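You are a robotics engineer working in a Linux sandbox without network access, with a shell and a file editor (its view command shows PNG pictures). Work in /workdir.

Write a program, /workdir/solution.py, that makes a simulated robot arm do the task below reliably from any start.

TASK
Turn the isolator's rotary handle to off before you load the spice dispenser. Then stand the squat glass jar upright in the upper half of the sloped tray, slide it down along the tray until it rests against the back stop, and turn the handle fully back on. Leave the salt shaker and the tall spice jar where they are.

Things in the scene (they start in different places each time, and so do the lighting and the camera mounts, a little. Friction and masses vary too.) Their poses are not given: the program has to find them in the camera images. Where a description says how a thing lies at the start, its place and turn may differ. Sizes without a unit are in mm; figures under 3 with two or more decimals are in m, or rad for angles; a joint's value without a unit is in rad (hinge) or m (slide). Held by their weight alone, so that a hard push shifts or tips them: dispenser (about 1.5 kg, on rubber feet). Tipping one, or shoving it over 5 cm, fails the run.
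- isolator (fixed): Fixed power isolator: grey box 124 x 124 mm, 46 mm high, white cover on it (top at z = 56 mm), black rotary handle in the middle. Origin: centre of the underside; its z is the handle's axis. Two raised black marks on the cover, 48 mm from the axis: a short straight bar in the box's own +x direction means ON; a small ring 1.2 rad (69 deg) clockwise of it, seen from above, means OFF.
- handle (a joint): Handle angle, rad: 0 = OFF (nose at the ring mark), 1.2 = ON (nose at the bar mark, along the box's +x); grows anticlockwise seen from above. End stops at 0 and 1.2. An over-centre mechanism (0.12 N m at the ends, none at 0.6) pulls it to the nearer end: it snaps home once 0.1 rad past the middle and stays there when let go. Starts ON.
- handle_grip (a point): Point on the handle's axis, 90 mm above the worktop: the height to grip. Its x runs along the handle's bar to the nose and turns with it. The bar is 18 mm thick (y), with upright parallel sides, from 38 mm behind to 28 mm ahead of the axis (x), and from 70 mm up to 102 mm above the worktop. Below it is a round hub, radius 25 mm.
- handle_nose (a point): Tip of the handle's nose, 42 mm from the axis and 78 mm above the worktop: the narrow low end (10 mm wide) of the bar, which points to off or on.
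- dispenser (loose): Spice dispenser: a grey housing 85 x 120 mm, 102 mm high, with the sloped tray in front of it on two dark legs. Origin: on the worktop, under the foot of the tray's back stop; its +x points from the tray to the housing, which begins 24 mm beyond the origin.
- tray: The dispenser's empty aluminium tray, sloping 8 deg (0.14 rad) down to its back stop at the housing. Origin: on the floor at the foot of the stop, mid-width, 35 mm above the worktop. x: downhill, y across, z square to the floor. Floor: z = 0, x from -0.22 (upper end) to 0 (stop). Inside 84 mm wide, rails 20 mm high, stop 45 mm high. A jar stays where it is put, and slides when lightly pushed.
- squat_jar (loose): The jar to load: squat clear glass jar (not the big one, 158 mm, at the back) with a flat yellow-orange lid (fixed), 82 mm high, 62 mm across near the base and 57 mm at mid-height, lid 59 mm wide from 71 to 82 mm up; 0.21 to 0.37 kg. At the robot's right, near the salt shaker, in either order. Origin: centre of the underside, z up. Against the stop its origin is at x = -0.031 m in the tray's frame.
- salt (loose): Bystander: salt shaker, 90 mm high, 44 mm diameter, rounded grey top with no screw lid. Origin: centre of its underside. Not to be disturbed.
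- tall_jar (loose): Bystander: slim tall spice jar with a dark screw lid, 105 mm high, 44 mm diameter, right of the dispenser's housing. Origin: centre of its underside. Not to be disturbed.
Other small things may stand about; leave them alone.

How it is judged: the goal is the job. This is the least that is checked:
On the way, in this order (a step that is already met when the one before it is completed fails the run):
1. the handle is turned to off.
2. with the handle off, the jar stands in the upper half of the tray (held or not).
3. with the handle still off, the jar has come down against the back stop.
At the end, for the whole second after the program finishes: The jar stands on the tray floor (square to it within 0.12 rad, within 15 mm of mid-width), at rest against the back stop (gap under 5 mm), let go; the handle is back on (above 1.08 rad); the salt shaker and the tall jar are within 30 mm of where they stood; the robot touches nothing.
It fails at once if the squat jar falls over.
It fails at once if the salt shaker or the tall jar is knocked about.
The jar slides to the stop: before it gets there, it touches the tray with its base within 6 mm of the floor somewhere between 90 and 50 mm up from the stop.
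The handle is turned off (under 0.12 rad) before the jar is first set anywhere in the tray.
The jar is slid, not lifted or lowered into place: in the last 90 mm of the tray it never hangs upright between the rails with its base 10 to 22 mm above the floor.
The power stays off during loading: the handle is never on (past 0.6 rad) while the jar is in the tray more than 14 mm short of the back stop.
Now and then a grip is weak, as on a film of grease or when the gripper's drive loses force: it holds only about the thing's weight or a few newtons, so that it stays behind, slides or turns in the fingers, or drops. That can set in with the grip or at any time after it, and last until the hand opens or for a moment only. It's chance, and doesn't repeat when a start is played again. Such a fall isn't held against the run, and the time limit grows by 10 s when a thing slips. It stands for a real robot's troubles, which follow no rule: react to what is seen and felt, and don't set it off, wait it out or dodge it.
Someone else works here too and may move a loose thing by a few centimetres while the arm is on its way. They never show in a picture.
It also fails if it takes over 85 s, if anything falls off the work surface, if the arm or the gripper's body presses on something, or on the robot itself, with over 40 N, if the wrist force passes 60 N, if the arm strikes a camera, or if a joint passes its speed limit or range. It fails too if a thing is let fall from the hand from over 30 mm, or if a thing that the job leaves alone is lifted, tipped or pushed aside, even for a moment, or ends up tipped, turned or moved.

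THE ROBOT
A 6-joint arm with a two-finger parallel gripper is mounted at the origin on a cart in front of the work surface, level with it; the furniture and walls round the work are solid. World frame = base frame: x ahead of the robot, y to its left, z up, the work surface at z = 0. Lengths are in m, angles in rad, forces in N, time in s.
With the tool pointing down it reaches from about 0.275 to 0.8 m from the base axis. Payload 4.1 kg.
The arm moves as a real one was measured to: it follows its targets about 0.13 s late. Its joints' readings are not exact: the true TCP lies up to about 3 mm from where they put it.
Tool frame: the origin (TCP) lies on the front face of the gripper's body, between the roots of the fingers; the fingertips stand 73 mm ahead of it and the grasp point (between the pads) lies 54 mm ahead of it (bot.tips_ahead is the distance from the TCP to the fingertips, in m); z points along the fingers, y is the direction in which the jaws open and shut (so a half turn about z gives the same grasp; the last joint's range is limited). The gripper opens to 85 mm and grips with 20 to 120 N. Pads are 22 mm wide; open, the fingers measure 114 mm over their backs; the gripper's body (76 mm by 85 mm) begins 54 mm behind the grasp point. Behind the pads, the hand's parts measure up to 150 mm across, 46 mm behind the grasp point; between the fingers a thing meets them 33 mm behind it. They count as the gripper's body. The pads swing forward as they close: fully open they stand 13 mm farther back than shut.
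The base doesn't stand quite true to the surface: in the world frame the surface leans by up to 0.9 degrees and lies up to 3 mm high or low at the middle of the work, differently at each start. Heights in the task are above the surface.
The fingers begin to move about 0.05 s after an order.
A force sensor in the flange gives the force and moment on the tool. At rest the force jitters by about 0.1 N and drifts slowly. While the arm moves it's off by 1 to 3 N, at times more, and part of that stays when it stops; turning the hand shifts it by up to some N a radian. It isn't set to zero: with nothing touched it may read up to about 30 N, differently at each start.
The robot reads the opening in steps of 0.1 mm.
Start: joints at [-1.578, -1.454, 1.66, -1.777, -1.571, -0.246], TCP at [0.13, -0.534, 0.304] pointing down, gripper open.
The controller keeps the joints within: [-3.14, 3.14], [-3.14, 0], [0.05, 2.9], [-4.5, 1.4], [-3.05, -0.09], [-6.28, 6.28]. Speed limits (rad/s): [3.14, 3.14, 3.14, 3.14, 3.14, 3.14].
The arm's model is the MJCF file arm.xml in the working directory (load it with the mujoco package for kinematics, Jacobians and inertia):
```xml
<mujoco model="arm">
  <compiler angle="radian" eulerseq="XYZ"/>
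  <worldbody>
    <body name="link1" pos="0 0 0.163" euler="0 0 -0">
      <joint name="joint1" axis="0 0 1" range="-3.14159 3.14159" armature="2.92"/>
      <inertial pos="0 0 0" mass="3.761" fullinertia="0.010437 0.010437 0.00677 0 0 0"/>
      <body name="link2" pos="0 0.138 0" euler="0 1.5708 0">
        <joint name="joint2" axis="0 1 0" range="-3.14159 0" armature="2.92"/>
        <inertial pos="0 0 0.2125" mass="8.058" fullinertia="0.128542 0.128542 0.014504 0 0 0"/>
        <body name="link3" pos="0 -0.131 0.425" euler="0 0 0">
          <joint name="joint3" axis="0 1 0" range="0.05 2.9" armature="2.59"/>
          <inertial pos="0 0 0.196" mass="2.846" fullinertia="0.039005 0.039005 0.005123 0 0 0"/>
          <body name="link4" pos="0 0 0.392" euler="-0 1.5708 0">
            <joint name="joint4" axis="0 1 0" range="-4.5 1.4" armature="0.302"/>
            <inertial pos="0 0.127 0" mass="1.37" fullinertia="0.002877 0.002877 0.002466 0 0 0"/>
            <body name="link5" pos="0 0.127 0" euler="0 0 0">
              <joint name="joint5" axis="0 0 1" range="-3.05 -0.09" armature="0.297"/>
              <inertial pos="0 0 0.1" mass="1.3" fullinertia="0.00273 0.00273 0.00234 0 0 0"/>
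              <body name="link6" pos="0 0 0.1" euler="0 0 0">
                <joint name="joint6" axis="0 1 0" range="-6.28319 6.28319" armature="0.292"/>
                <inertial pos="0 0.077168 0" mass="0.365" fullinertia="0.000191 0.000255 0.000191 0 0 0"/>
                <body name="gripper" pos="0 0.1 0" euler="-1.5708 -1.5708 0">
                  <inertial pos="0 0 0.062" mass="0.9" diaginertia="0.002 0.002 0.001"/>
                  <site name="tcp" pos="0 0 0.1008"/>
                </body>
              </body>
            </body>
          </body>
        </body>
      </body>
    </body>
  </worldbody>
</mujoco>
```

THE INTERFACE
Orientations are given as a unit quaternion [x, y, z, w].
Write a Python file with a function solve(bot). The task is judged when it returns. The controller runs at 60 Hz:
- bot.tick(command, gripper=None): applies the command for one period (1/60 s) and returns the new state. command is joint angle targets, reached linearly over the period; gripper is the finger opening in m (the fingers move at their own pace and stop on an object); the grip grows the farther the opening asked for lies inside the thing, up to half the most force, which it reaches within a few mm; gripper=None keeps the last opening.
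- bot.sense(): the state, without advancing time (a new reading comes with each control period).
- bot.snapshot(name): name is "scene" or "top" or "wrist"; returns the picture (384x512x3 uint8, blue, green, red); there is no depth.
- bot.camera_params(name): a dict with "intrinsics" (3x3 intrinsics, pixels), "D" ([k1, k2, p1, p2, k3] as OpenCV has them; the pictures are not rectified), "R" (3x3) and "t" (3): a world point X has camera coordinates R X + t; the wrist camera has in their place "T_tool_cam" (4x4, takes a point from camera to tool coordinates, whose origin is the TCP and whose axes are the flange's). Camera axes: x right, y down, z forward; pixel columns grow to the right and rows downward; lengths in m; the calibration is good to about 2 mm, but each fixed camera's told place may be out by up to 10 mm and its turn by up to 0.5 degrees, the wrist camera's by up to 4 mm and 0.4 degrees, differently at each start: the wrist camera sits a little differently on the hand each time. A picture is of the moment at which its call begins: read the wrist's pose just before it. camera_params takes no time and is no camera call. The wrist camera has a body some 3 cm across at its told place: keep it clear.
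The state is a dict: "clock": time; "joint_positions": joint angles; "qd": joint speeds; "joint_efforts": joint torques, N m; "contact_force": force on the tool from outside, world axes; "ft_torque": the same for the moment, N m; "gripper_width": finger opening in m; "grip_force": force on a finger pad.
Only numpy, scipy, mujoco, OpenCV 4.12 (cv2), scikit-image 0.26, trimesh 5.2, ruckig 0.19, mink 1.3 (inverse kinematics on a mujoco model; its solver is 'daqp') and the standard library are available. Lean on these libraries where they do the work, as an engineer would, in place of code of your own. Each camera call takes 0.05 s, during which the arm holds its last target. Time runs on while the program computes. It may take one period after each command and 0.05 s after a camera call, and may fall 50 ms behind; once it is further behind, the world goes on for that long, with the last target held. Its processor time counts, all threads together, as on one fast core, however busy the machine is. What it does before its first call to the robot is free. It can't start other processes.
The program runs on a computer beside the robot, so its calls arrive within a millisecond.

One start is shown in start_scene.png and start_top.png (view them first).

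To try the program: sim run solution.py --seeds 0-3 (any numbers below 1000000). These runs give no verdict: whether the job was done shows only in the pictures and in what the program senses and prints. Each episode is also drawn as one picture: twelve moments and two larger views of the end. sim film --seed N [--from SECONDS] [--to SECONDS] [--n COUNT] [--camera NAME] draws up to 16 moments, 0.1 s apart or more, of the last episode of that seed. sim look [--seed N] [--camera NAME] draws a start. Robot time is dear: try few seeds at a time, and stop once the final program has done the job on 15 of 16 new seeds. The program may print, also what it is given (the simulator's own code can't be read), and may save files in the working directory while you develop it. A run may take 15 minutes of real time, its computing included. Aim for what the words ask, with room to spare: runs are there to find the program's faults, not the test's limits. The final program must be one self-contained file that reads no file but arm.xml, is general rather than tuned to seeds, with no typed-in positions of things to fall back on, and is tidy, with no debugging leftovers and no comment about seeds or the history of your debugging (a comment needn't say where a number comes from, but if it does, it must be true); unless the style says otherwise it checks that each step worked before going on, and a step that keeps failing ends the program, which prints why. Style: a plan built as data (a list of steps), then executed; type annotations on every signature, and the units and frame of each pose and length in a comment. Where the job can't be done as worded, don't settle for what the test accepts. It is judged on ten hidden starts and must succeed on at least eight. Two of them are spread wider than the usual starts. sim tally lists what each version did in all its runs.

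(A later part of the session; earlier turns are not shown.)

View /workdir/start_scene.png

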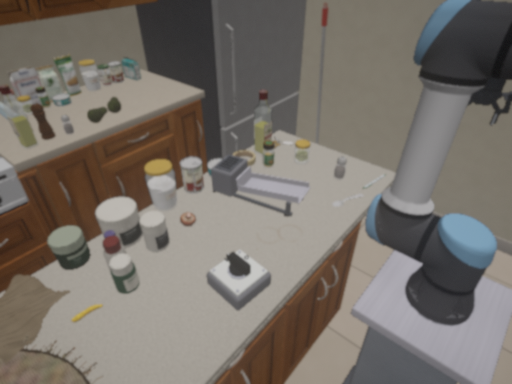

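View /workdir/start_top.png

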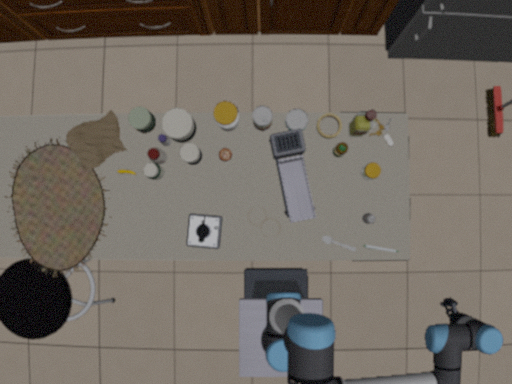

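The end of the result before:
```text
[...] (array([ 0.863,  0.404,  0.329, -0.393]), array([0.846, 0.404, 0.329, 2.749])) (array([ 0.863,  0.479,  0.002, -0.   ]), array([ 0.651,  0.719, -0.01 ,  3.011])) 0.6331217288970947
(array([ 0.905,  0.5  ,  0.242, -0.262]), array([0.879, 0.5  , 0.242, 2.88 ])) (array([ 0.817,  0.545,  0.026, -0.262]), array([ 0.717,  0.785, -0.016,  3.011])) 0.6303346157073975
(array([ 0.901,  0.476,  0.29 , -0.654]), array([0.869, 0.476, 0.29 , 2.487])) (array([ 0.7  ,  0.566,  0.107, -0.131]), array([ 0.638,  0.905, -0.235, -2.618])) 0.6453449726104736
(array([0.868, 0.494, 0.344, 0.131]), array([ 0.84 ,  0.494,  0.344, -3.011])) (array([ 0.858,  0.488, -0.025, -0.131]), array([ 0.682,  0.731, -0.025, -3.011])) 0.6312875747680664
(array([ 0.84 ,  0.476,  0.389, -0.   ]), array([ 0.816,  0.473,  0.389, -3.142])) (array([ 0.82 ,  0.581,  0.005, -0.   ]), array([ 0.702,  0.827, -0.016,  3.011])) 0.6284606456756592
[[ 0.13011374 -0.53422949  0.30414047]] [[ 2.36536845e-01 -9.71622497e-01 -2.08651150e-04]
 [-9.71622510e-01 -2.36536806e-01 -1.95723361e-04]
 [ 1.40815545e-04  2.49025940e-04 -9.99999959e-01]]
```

```bash
cd /workdir; mkdir -p w; cat > p1.py <<'E'
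import numpy as np, cv2, pickle, time, mujoco, mink
from scipy.spatial.transform import Rotation as Rot
E
sed -n '2,7p' v0.py >> p1.py; sed -n '3,27p' c0.py >> p1.py; cat >> p1.py <<'E'
model=mujoco.MjModel.from_xml_path('arm.xml'); cfg=mink.Configuration(model)
task=mink.FrameTask('tcp','site',1.,.3)
def fk(q):
    cfg.update(q); return cfg.get_transform_frame_to_world('tcp','site').as_matrix()
def ik(T,q):
    cfg.update(q); task.set_target(mink.SE3.from_matrix(T))
    for i in range(100):
        v=mink.solve_ik(cfg,[task],1.,'daqp',1e-6); v*=min(1,.3/(abs(v).max()+1e-12)); cfg.integrate_inplace(v,1.)
        if abs(v).max()<1e-6: break
    return cfg.q.copy()
def down(p,yaw):
    T=np.eye(4); T[:3,:3]=Rot.from_euler('ZX',[yaw,np.pi]).as_matrix(); T[:3,3]=p; return T
def solve(bot):
    out={n:(bot.snapshot(n),bot.camera_params(n)) for n in ('scene','top','wrist')}
    o=out; g=lambda z:ortho(*o['top'],z,.24,X1,-.55,Y1,RES).astype(np.float32).mean(2)
    I=find(g(.06),iso,.075)[0]; D=find(g(.085),dis,.18)[0]
    im=ortho(*o['top'],.082,.24,.72,-.6,0,RES); h=cv2.cvtColor(im,cv2.COLOR_BGR2HSV)
    m=((h[...,1]>140)&(abs(h[...,0].astype(int)-21)<8)).astype(np.uint8); n,l,st,c=cv2.connectedComponentsWithStats(m); k=1+st[1:,4].argmax()
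    J=np.array([.72-c[k,1]*RES,-c[k,0]*RES]); print(I,D,J)
    out.update(I=I,D=D,J=J,views=[],log=[])
    q=bot.sense()['joint_positions'].copy()
    def go(p,yaw,back=0):
        nonlocal q
        p=np.array(p,float); p[:2]-=back*np.array([np.cos(yaw),np.sin(yaw)])
        q1=ik(down(p,yaw),q); n=int(60*max(.8,abs(q1-q).max()/.8))
        for i in range(1,n+25):
            s=min(1,i/n); s=s**3*(10-15*s+6*s*s); c=q+(q1-q)*s; st=bot.tick(c); out['log'].append((c,st))
        q=q1; T=fk(bot.sense()['joint_positions']); out['views'].append((T,bot.snapshot('wrist'),bot.snapshot('scene'),bot.snapshot('top')))
    go([*J,.28],0,.0); go([*J,.18],0); go([*J,.18],-1.5)
    go([D[1],D[2],.30],D[3],.0); go([D[1],D[2],.24],D[3],.08); go([D[1],D[2],.26],D[3]-1.5,.0)
    go([I[1],I[2],.26],I[3]); go([I[1],I[2],.2],I[3]); go([I[1],I[2],.2],I[3]-1.2)
    pickle.dump(out,open(f'w/{time.time_ns()}.pkl','wb'))
E
sim run p1.py --seeds 0-3; cat > v1.py <<'E'
import numpy as np, cv2, pickle, glob
for k,f in enumerate(sorted(glob.glob('w/*.pkl'))):
    o=pickle.load(open(f,'rb')); T=[v[1] for v in o['views']]
    cv2.imwrite(f'pics/w{k}.png',np.vstack([np.hstack(T[i:i+3]) for i in range(0,9,3)]))
E
python v1.py
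```

View /workdir/pics/w0.png

View /workdir/pics/w1.png

```text
seed 0: stopped at 0.15 s: the program stopped with an error, or used up its computing time (0.15 s)
  peaks (forces smoothed over 0.04 s; joint_speed as a share of its limit): {'wrist_N': 0.01, 'joint_speed': 0.0}
  printed:
    Traceback (most recent call last):
      File "/workdir/p1.py", line 49, in solve
        I=find(g(.06),iso,.075)[0]; D=find(g(.085),dis,.18)[0]
          ~~~~~~~~~~~~~~~~~~~~~^^^
    TypeError: 'NoneType' object is not subscriptable
seed 1: stopped at 0.15 s: the program stopped with an error, or used up its computing time (0.15 s)
  peaks (forces smoothed over 0.04 s; joint_speed as a share of its limit): {'wrist_N': 0.01, 'joint_speed': 0.0}
  printed:
    Traceback (most recent call last):
      File "/workdir/p1.py", line 49, in solve
        I=find(g(.06),iso,.075)[0]; D=find(g(.085),dis,.18)[0]
          ~~~~~~~~~~~~~~~~~~~~~^^^
    TypeError: 'NoneType' object is not subscriptable
seed 2: stopped at 0.15 s: the program stopped with an error, or used up its computing time (0.15 s)
  peaks (forces smoothed over 0.04 s; joint_speed as a share of its limit): {'wrist_N': 0.02, 'joint_speed': 0.0}
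  printed:
    Traceback (most recent call last):
      File "/workdir/p1.py", line 49, in solve
        I=find(g(.06),iso,.075)[0]; D=find(g(.085),dis,.18)[0]
          ~~~~~~~~~~~~~~~~~~~~~^^^
    TypeError: 'NoneType' object is not subscriptable
seed 3: stopped at 0.15 s: the program stopped with an error, or used up its computing time (0.15 s)
  peaks (forces smoothed over 0.04 s; joint_speed as a share of its limit): {'wrist_N': 0.02, 'joint_speed': 0.0}
  printed:
    Traceback (most recent call last):
      File "/workdir/p1.py", line 49, in solve
        I=find(g(.06),iso,.075)[0]; D=find(g(.085),dis,.18)[0]
          ~~~~~~~~~~~~~~~~~~~~~^^^
    TypeError: 'NoneType' object is not subscriptable
4 run
```

```text
The path /workdir/pics/w0.png does not exist. Please provide a valid path.
```

```text
The path /workdir/pics/w1.png does not exist. Please provide a valid path.
```

```bash
cd /workdir; sed -i 's/^model=mujoco/    return b,o\nmodel=mujoco/' p1.py; sed -n 1,38p p1.py | tail -12; sim run p1.py --seeds 0-3; python v1.py
```

View /workdir/pics/w0.png

View /workdir/pics/w1.png

```text
    best=[]
    n=int(half/RES); gp=cv2.copyMakeBorder(g,n,n,n,n,cv2.BORDER_CONSTANT,value=float(np.median(g)))
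    for yaw in np.arange(-np.pi,np.pi,np.pi/24):
        r=cv2.matchTemplate(gp,tmpl(draw,half,yaw),cv2.TM_CCOEFF_NORMED)
        _,m,_,l=cv2.minMaxLoc(r); best.append((m,X1-l[1]*RES,Y1-l[0]*RES,yaw))
    best.sort(reverse=True); b=best[0]
    o=[c for c in best if abs((c[3]-b[3]+np.pi)%(2*np.pi)-np.pi)>.6][0]
    return b,o
model=mujoco.MjModel.from_xml_path('arm.xml'); cfg=mink.Configuration(model)
task=mink.FrameTask('tcp','site',1.,.3)
def fk(q):
    cfg.update(q); return cfg.get_transform_frame_to_world('tcp','site').as_matrix()
seed 0: ran (18.17 s, 0.77 s of it while the program computed)
  peaks (forces smoothed over 0.04 s; joint_speed as a share of its limit): {'wrist_N': 3.12, 'joint_speed': 0.47}
  printed:
    (0.8691236972808838, 0.49100000000000005, 0.377, np.float64(0.130899693899571)) (0.8605470061302185, 0.5630000000000001, -0.010000000000000009, np.float64(-0.2617993877991527)) [ 0.5182583  -0.32117712]
seed 1: ran (18.21 s, 0.84 s of it while the program computed)
  peaks (forces smoothed over 0.04 s; joint_speed as a share of its limit): {'wrist_N': 3.44, 'joint_speed': 0.47}
  printed:
    (0.8470656275749207, 0.48200000000000004, 0.416, np.float64(-3.552713678800501e-15)) (0.7632794380187988, 0.536, -0.019000000000000017, np.float64(0.2617993877991456)) [ 0.456      -0.38277528]
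seed 2: ran (18.72 s, 1.09 s of it while the program computed)
  peaks (forces smoothed over 0.04 s; joint_speed as a share of its limit): {'wrist_N': 2.83, 'joint_speed': 0.47}; upsets: ['squat_jar was moved 19 mm at 3.2 s']
  printed:
    (0.8947171568870544, 0.42500000000000004, 0.26899999999999996, np.float64(-0.13089969389957812)) (0.8508411049842834, 0.569, -0.0010000000000000009, np.float64(-0.2617993877991527)) [ 0.58706038 -0.26243774]
seed 3: ran (18.33 s, 1.15 s of it while the program computed)
  peaks (forces smoothed over 0.04 s; joint_speed as a share of its limit): {'wrist_N': 3.02, 'joint_speed': 0.47}; upsets: ['squat_jar was moved 25 mm at 2.0 s']
  printed:
    (0.8631399273872375, 0.404, 0.329, np.float64(-0.39269908169872725)) (0.8629510402679443, 0.47900000000000004, 0.0020000000000000018, np.float64(-3.552713678800501e-15)) [ 0.4730188  -0.27983459]
seed 0 drawn, picture: /workdir/pics/film_16_0.png
seed 1 drawn, picture: /workdir/pics/film_16_1.png
seed 2 drawn, picture: /workdir/pics/film_16_2.png
seed 3 drawn, picture: /workdir/pics/film_16_3.png
4 run
```

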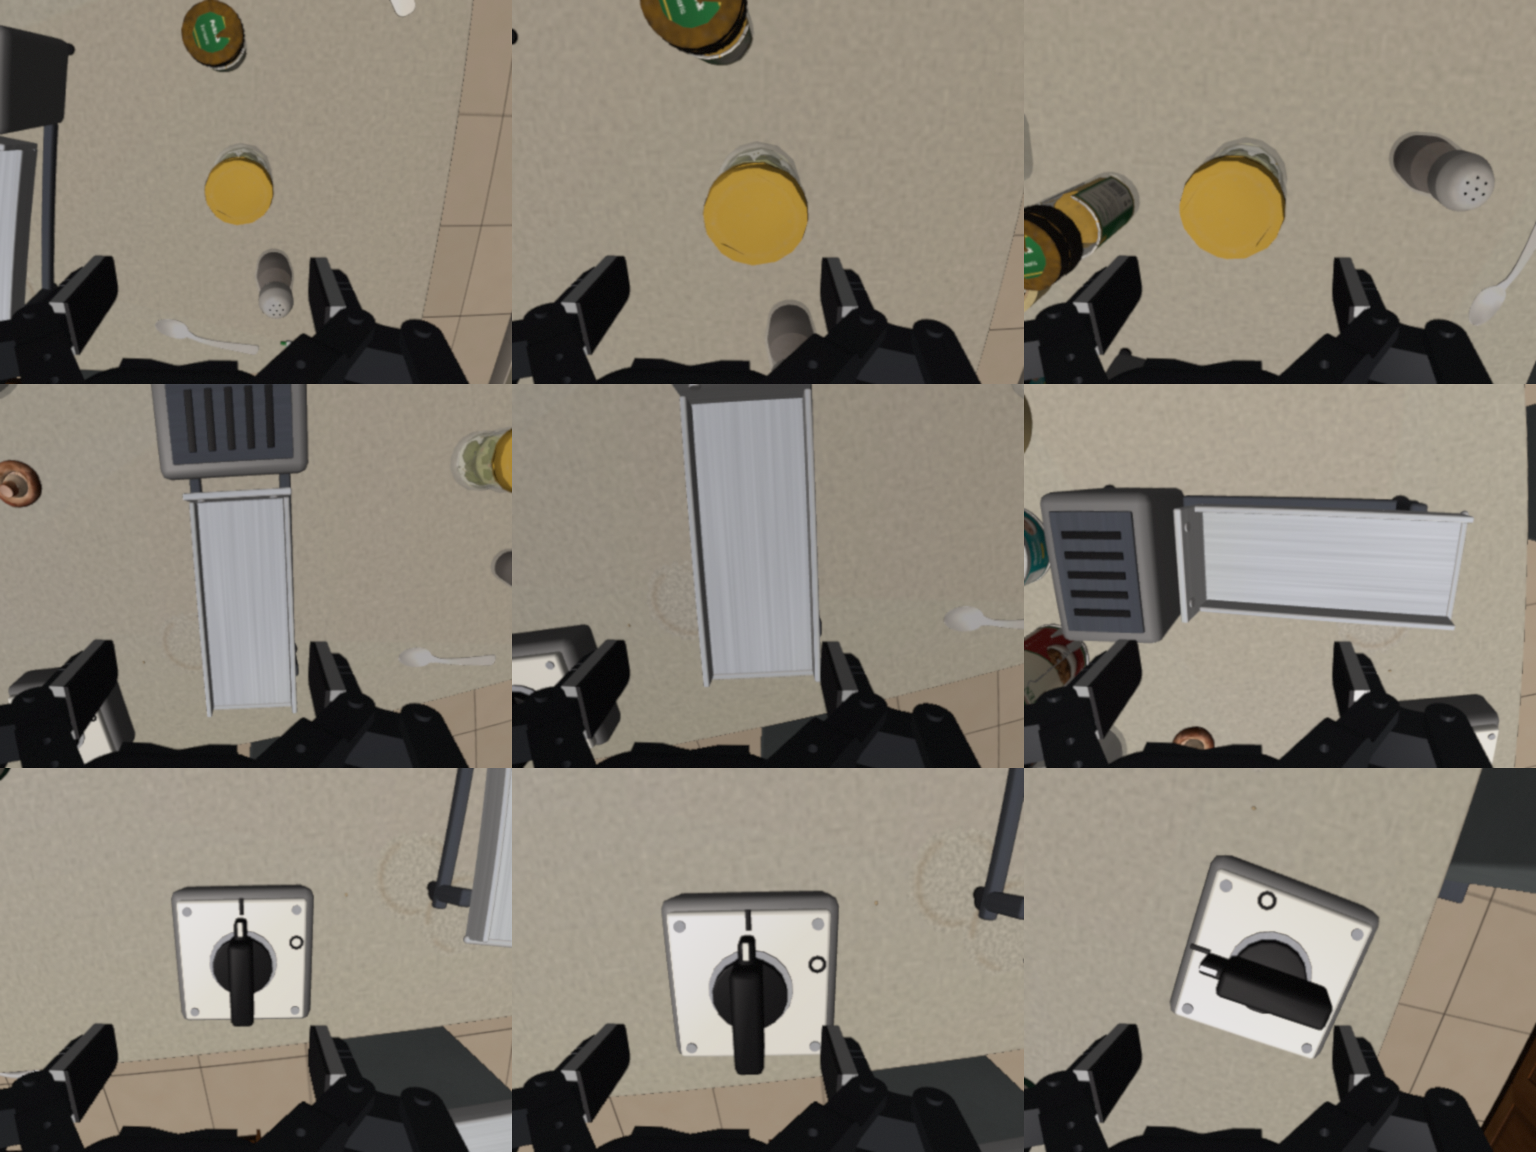

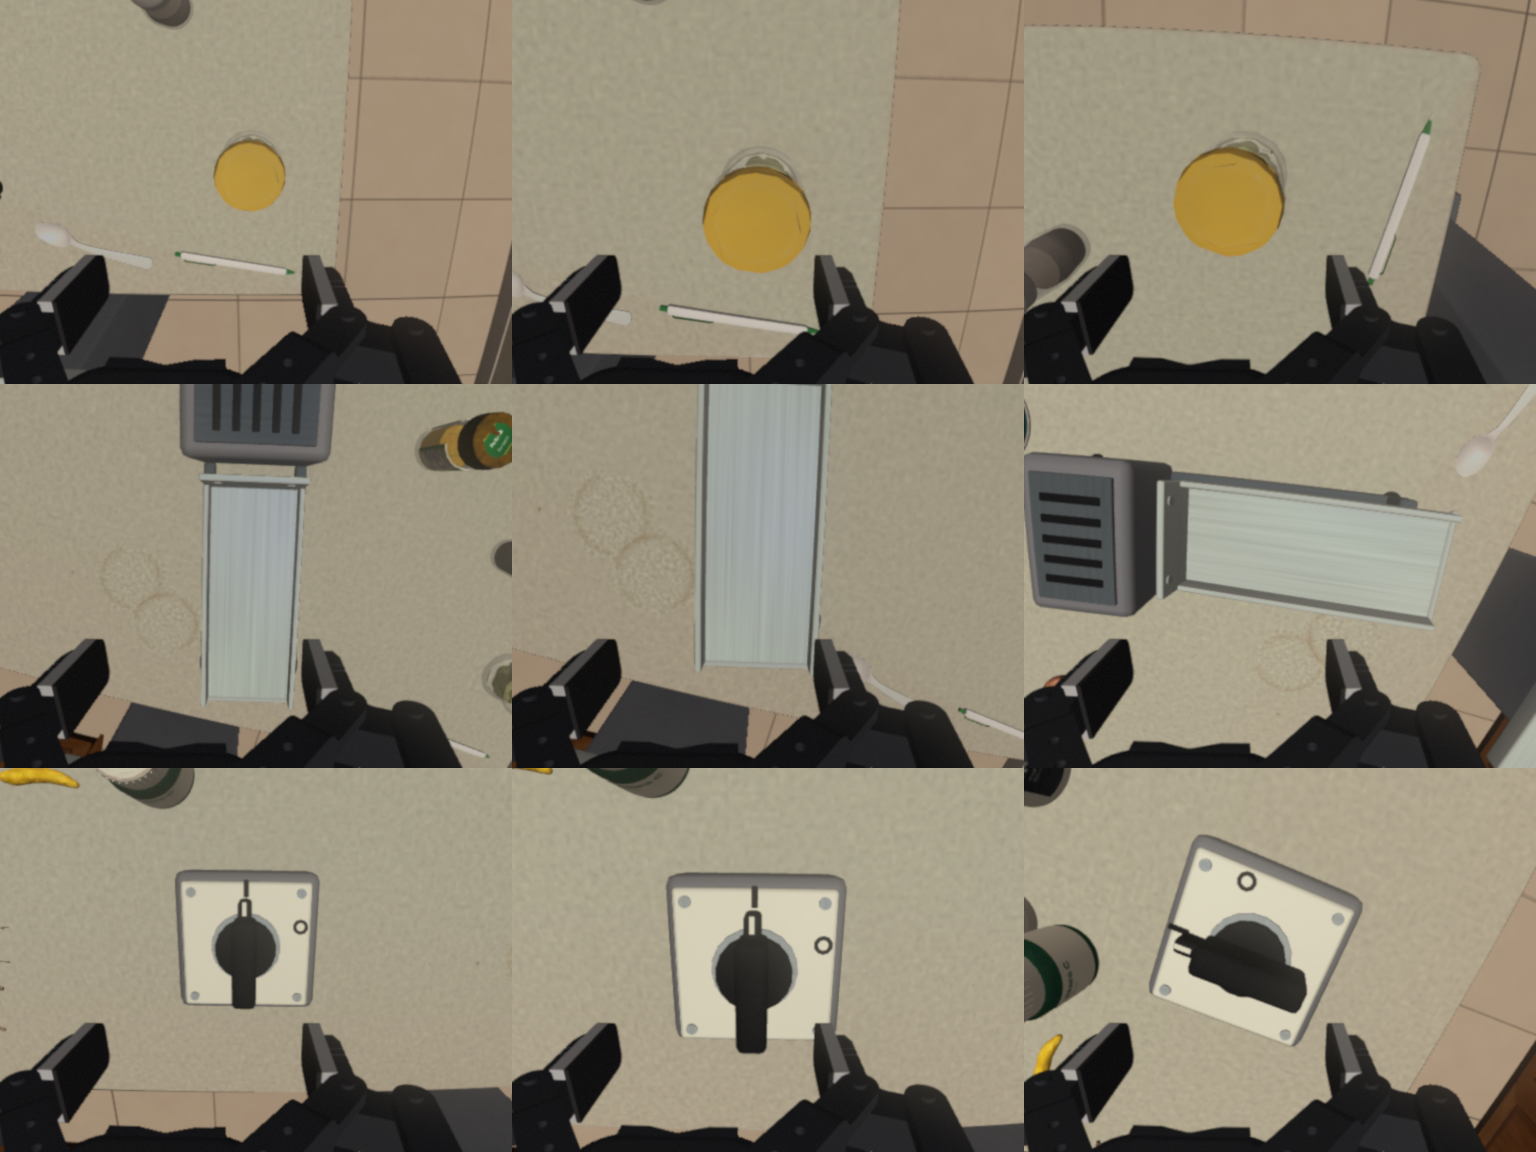

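```bash
cd /workdir; cat > v2.py <<'E'
import numpy as np, cv2, pickle, glob
from scipy.spatial.transform import Rotation as Rot
def rect(v,c,F,x0,x1,h,res):
    xs=np.arange(x1,x0,-res); ys=np.arange(h,-h,-res)
    Y,X=np.meshgrid(ys,xs); P=np.stack([X,Y,0*X,0*X+1],-1).reshape(-1,4)
    Pc=(P@(np.linalg.inv(v[0]@c['T_tool_cam'])@F).T)[:,:3].copy()
    m=cv2.projectPoints(Pc,np.zeros(3),np.zeros(3),c['intrinsics'],c['D'])[0].reshape(*X.shape,2).astype(np.float32)
    return cv2.remap(v[1],m[...,0],m[...,1],cv2.INTER_CUBIC)
def fr(x,y,z,yaw):
    T=np.eye(4);T[:3,:3]=Rot.from_euler('z',yaw).as_matrix();T[:3,3]=x,y,z;return T
A=[];B=[]
for k,f in enumerate(sorted(glob.glob('w/*.pkl'))):
    o=pickle.load(open(f,'rb')); c=o['wrist'][1]; I=o['I'];D=o['D']
    A.append(np.vstack([rect(o['views'][i],c,fr(I[1],I[2],.056,I[3]),-.08,.08,.08,.0004) for i in (7,8)]))
    B.append(np.vstack([cv2.resize(o['views'][i][1][:300],None,fx=1.5,fy=1.5,interpolation=cv2.INTER_CUBIC) for i in (3,5)]))
cv2.imwrite('pics/a.png',np.hstack(A));cv2.imwrite('pics/b.png',np.hstack(B[2:]))
o=pickle.load(open(sorted(glob.glob('w/*.pkl'))[0],'rb'))
cv2.imwrite('pics/c.png',np.vstack([np.hstack([o['views'][i][j] for i in (1,4,7)]) for j in (2,3)]))
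cv2.imwrite('pics/d.png',cv2.resize(o['views'][5][1][80:280,:470],None,fx=4,fy=4,interpolation=cv2.INTER_CUBIC))
E
python v2.py
```

View /workdir/pics/a.png

View /workdir/pics/b.png

View /workdir/pics/c.png

View /workdir/pics/d.png

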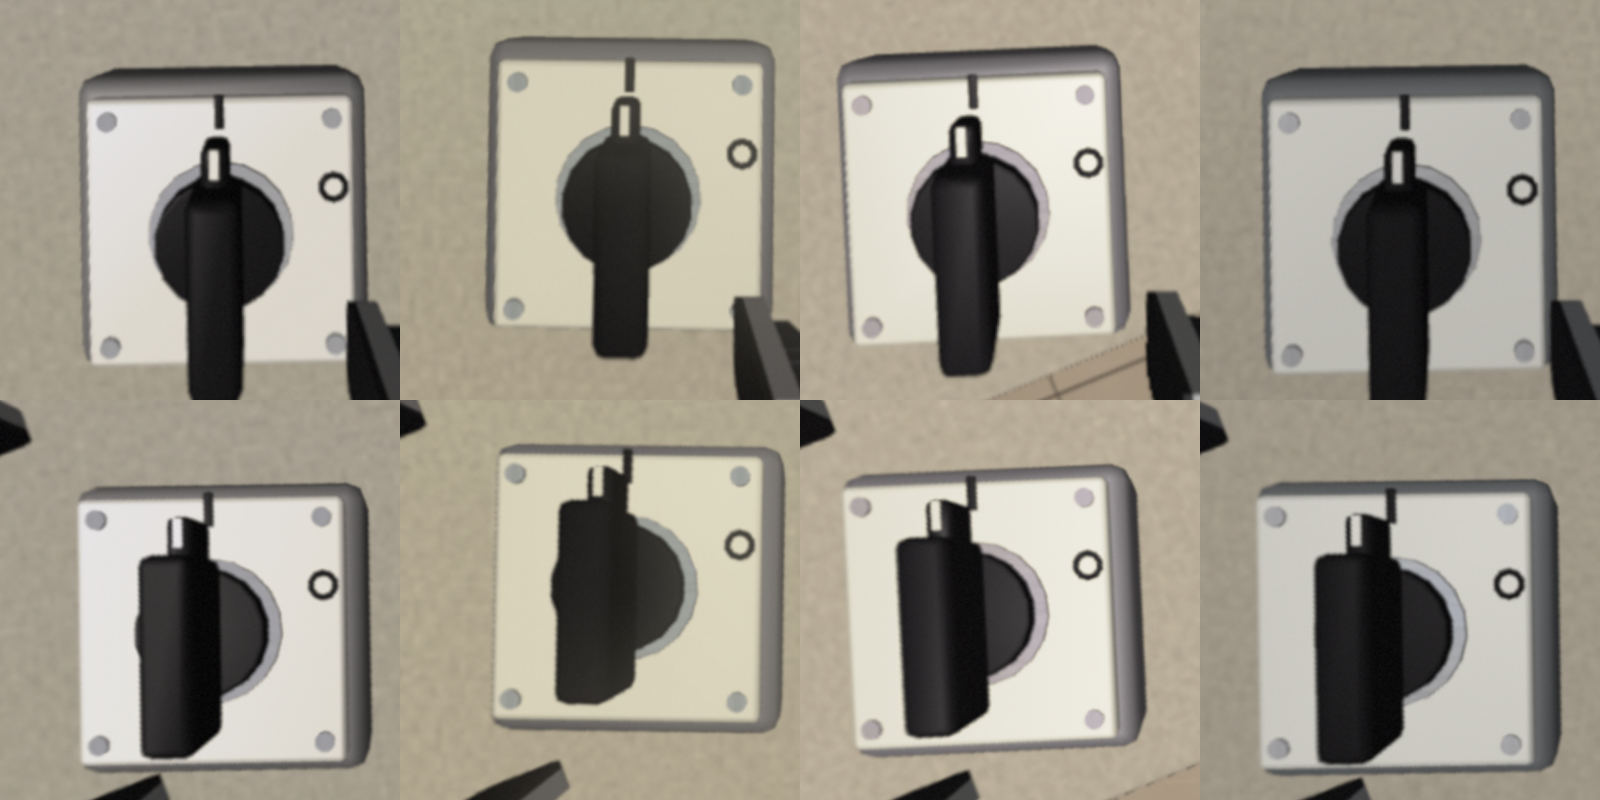

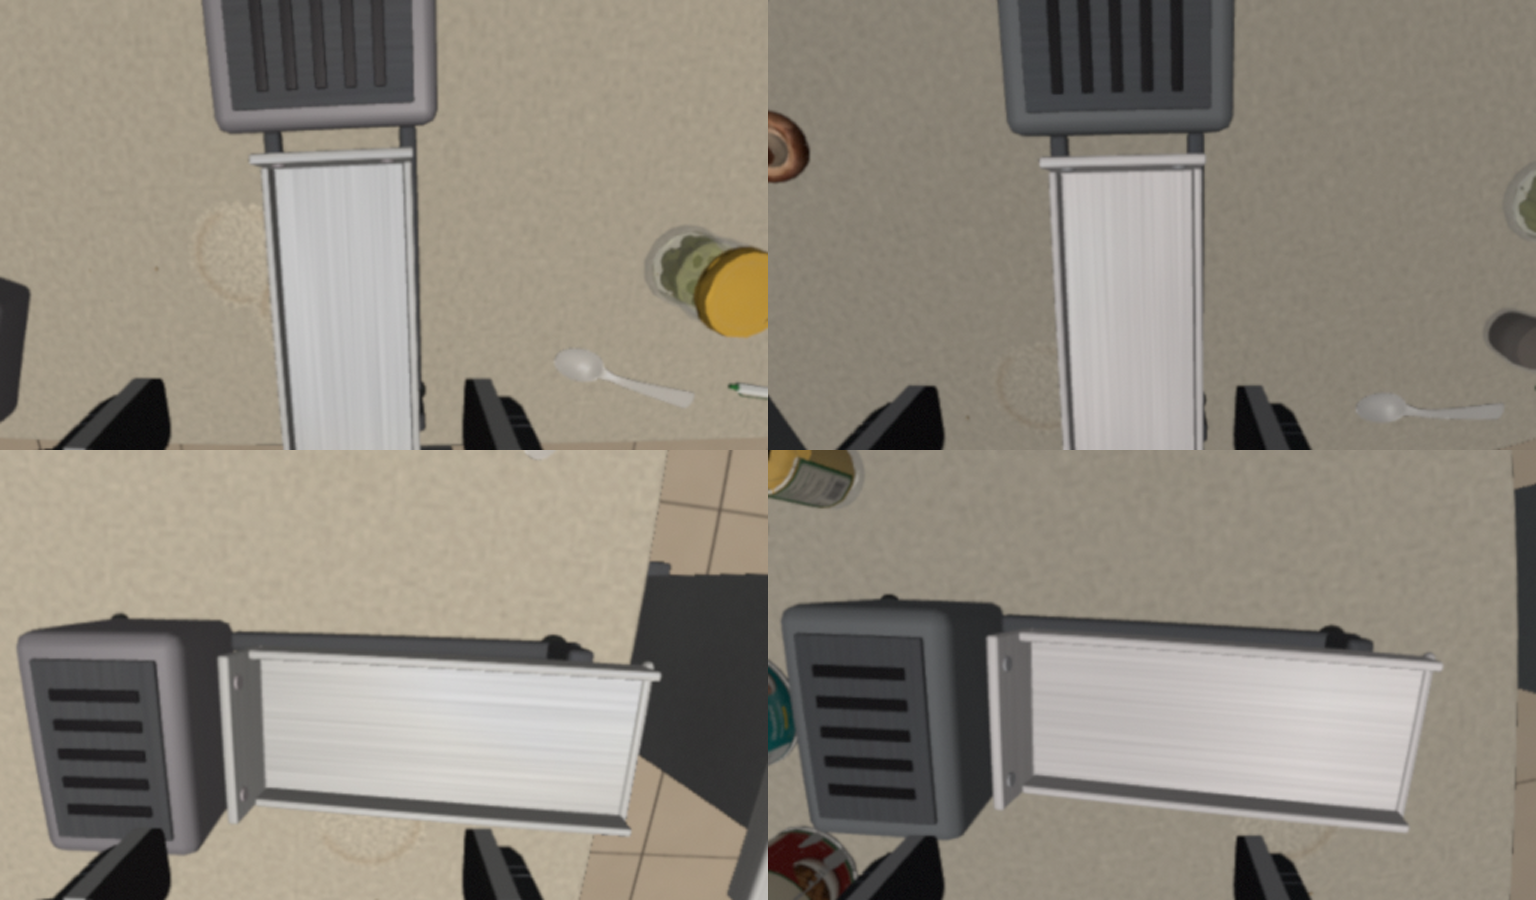

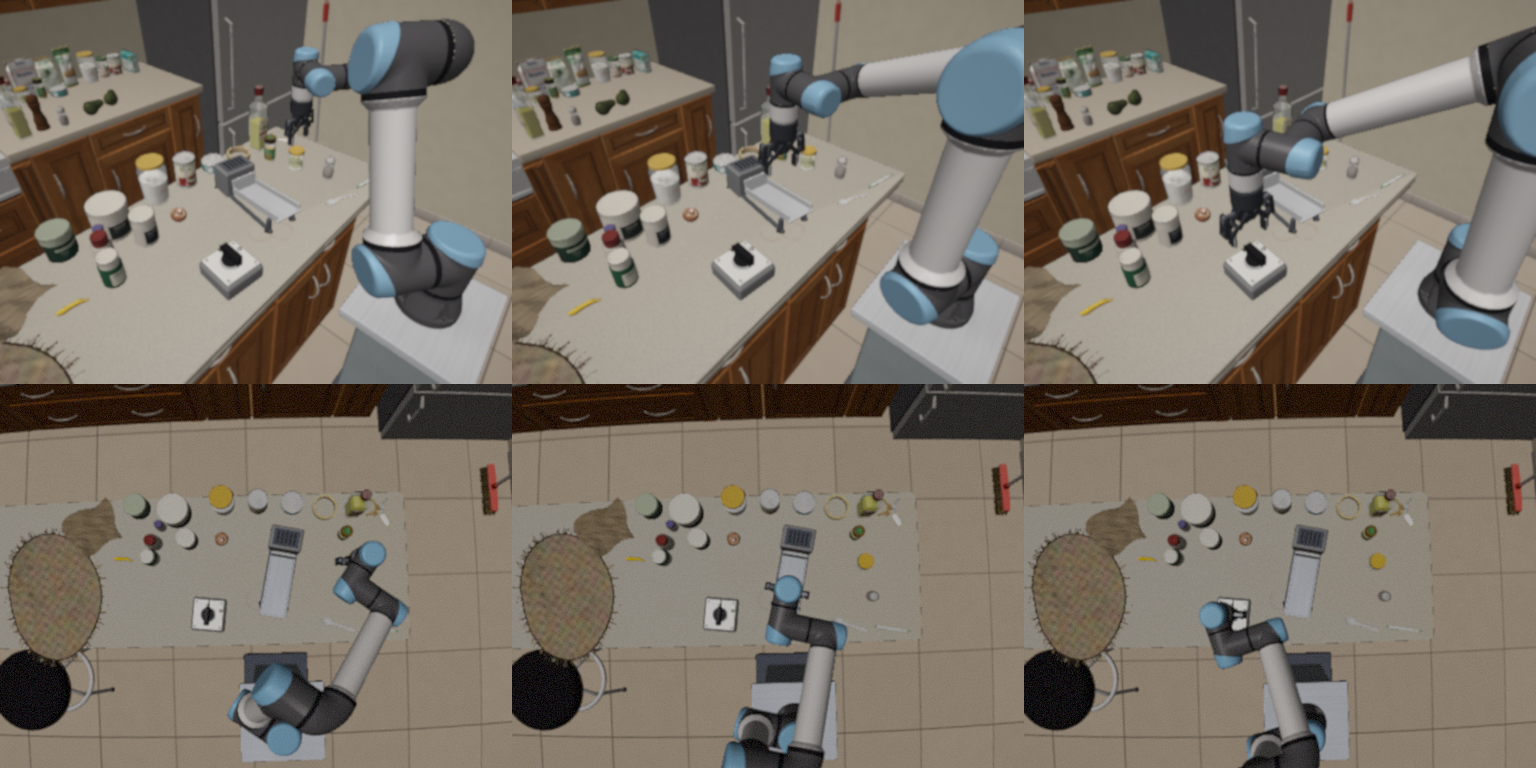

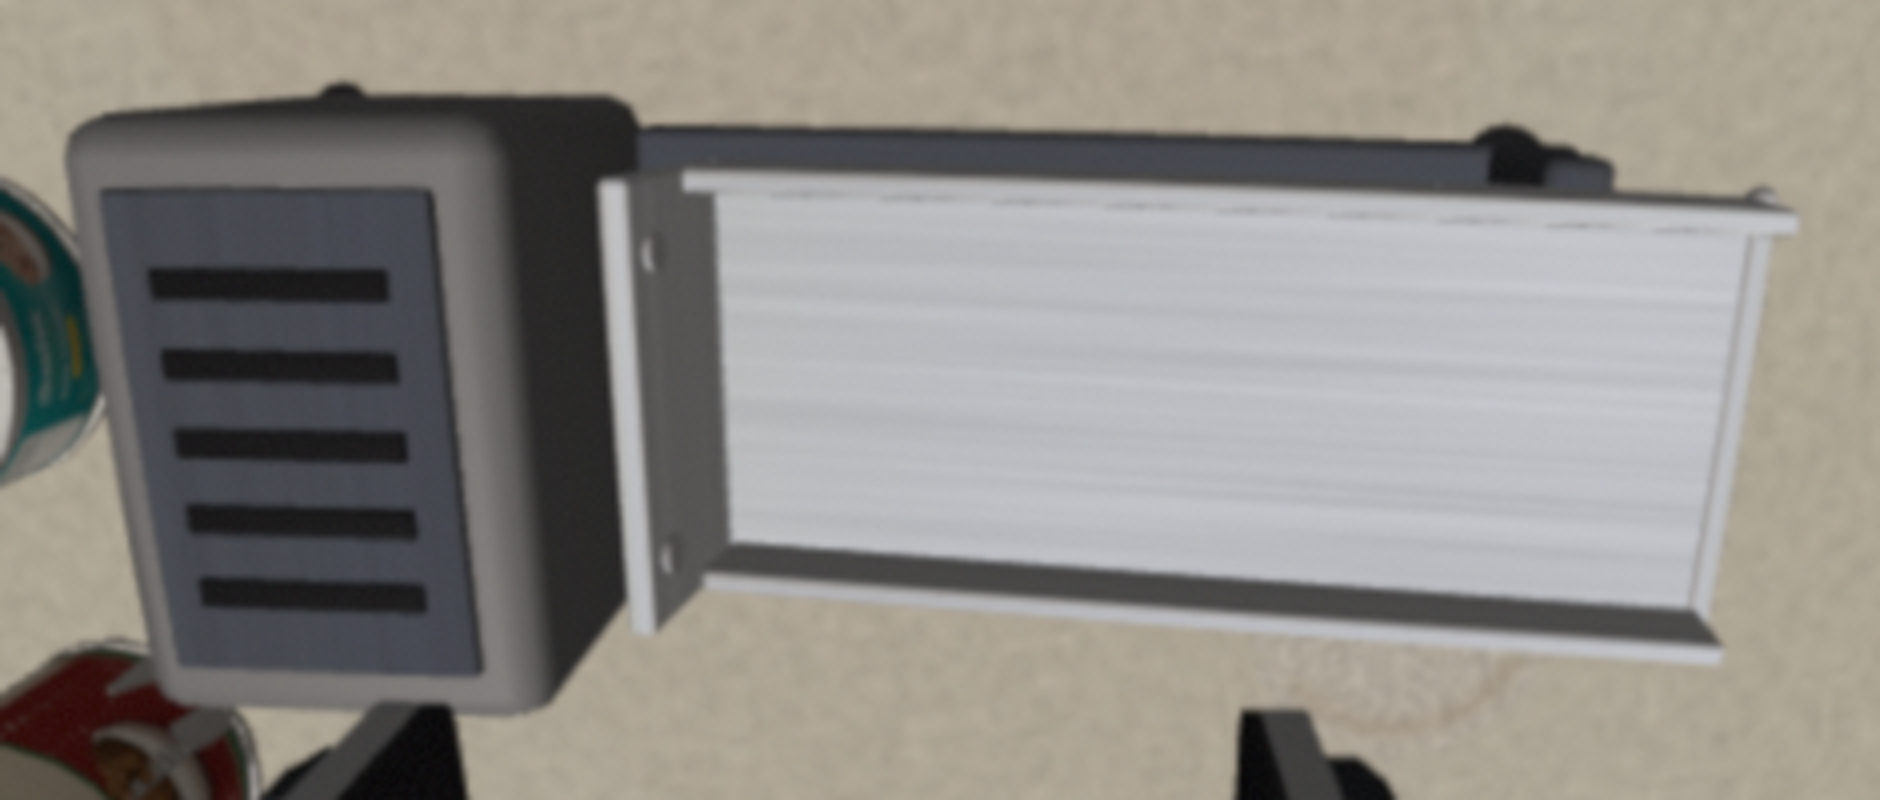

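```bash
cd /workdir; python -c "import matplotlib; print(matplotlib.__version__)"; cat > plot.py <<'E'
import numpy as np, cv2
def plot(t,rows,fn,W=1600,H=220):
    ims=[]
    for name,Y in rows:
        Y=np.asarray(Y,float).reshape(len(t),-1); im=np.full((H,W,3),255,np.uint8); lo,hi=np.nanmin(Y),np.nanmax(Y)+1e-9
        X=60+(t-t[0])/(t[-1]-t[0])*(W-70)
        for v in np.linspace(lo,hi,5):
            y=int(H-15-(v-lo)/(hi-lo)*(H-30)); cv2.line(im,(60,y),(W,y),(225,)*3); cv2.putText(im,f'{v:.3g}',(0,y+4),0,.4,(0,0,0))
        for s in np.arange(np.ceil(t[0]),t[-1],1 if t[-1]-t[0]<40 else 2):
            x=int(60+(s-t[0])/(t[-1]-t[0])*(W-70)); cv2.line(im,(x,0),(x,H),(225,)*3); cv2.putText(im,f'{s:.0f}',(x,H-2),0,.4,(0,0,0))
        for k in range(Y.shape[1]):
            cv2.polylines(im,[np.c_[X,H-15-(Y[:,k]-lo)/(hi-lo)*(H-30)].astype(np.int32)],False,[(0,0,255),(0,160,0),(255,0,0),(0,160,200),(200,0,200),(0,0,0)][k],1,cv2.LINE_AA)
        cv2.putText(im,name,(70,14),0,.5,(0,0,0)); ims.append(im)
    cv2.imwrite(fn,np.vstack(ims))
E
python - <<'E'
import pickle,glob,numpy as np
from plot import plot
import p1
o=pickle.load(open(sorted(glob.glob('w/*.pkl'))[0],'rb'));L=o['log']
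t=np.array([s['clock'] for c,s in L]);g=lambda k:np.array([s[k] for c,s in L]);C=np.array([c for c,s in L])
F=g('contact_force');M=g('ft_torque')
e=np.array([p1.fk(c)[:3,3]-p1.fk(s['joint_positions'])[:3,3] for c,s in L])*1000
plot(t,[('F',F-F[0]),('M',M-M[0]),('qd',g('qd')),('err',np.clip(e,-2,2)),('qerr',np.clip(C-g('joint_positions'),-.003,.003))],'pics/p.png')
E
```

View /workdir/pics/p.png

```text
Traceback (most recent call last):
  File "<string>", line 1, in <module>
    import matplotlib; print(matplotlib.__version__)
    ^^^^^^^^^^^^^^^^^
ModuleNotFoundError: No module named 'matplotlib'
```

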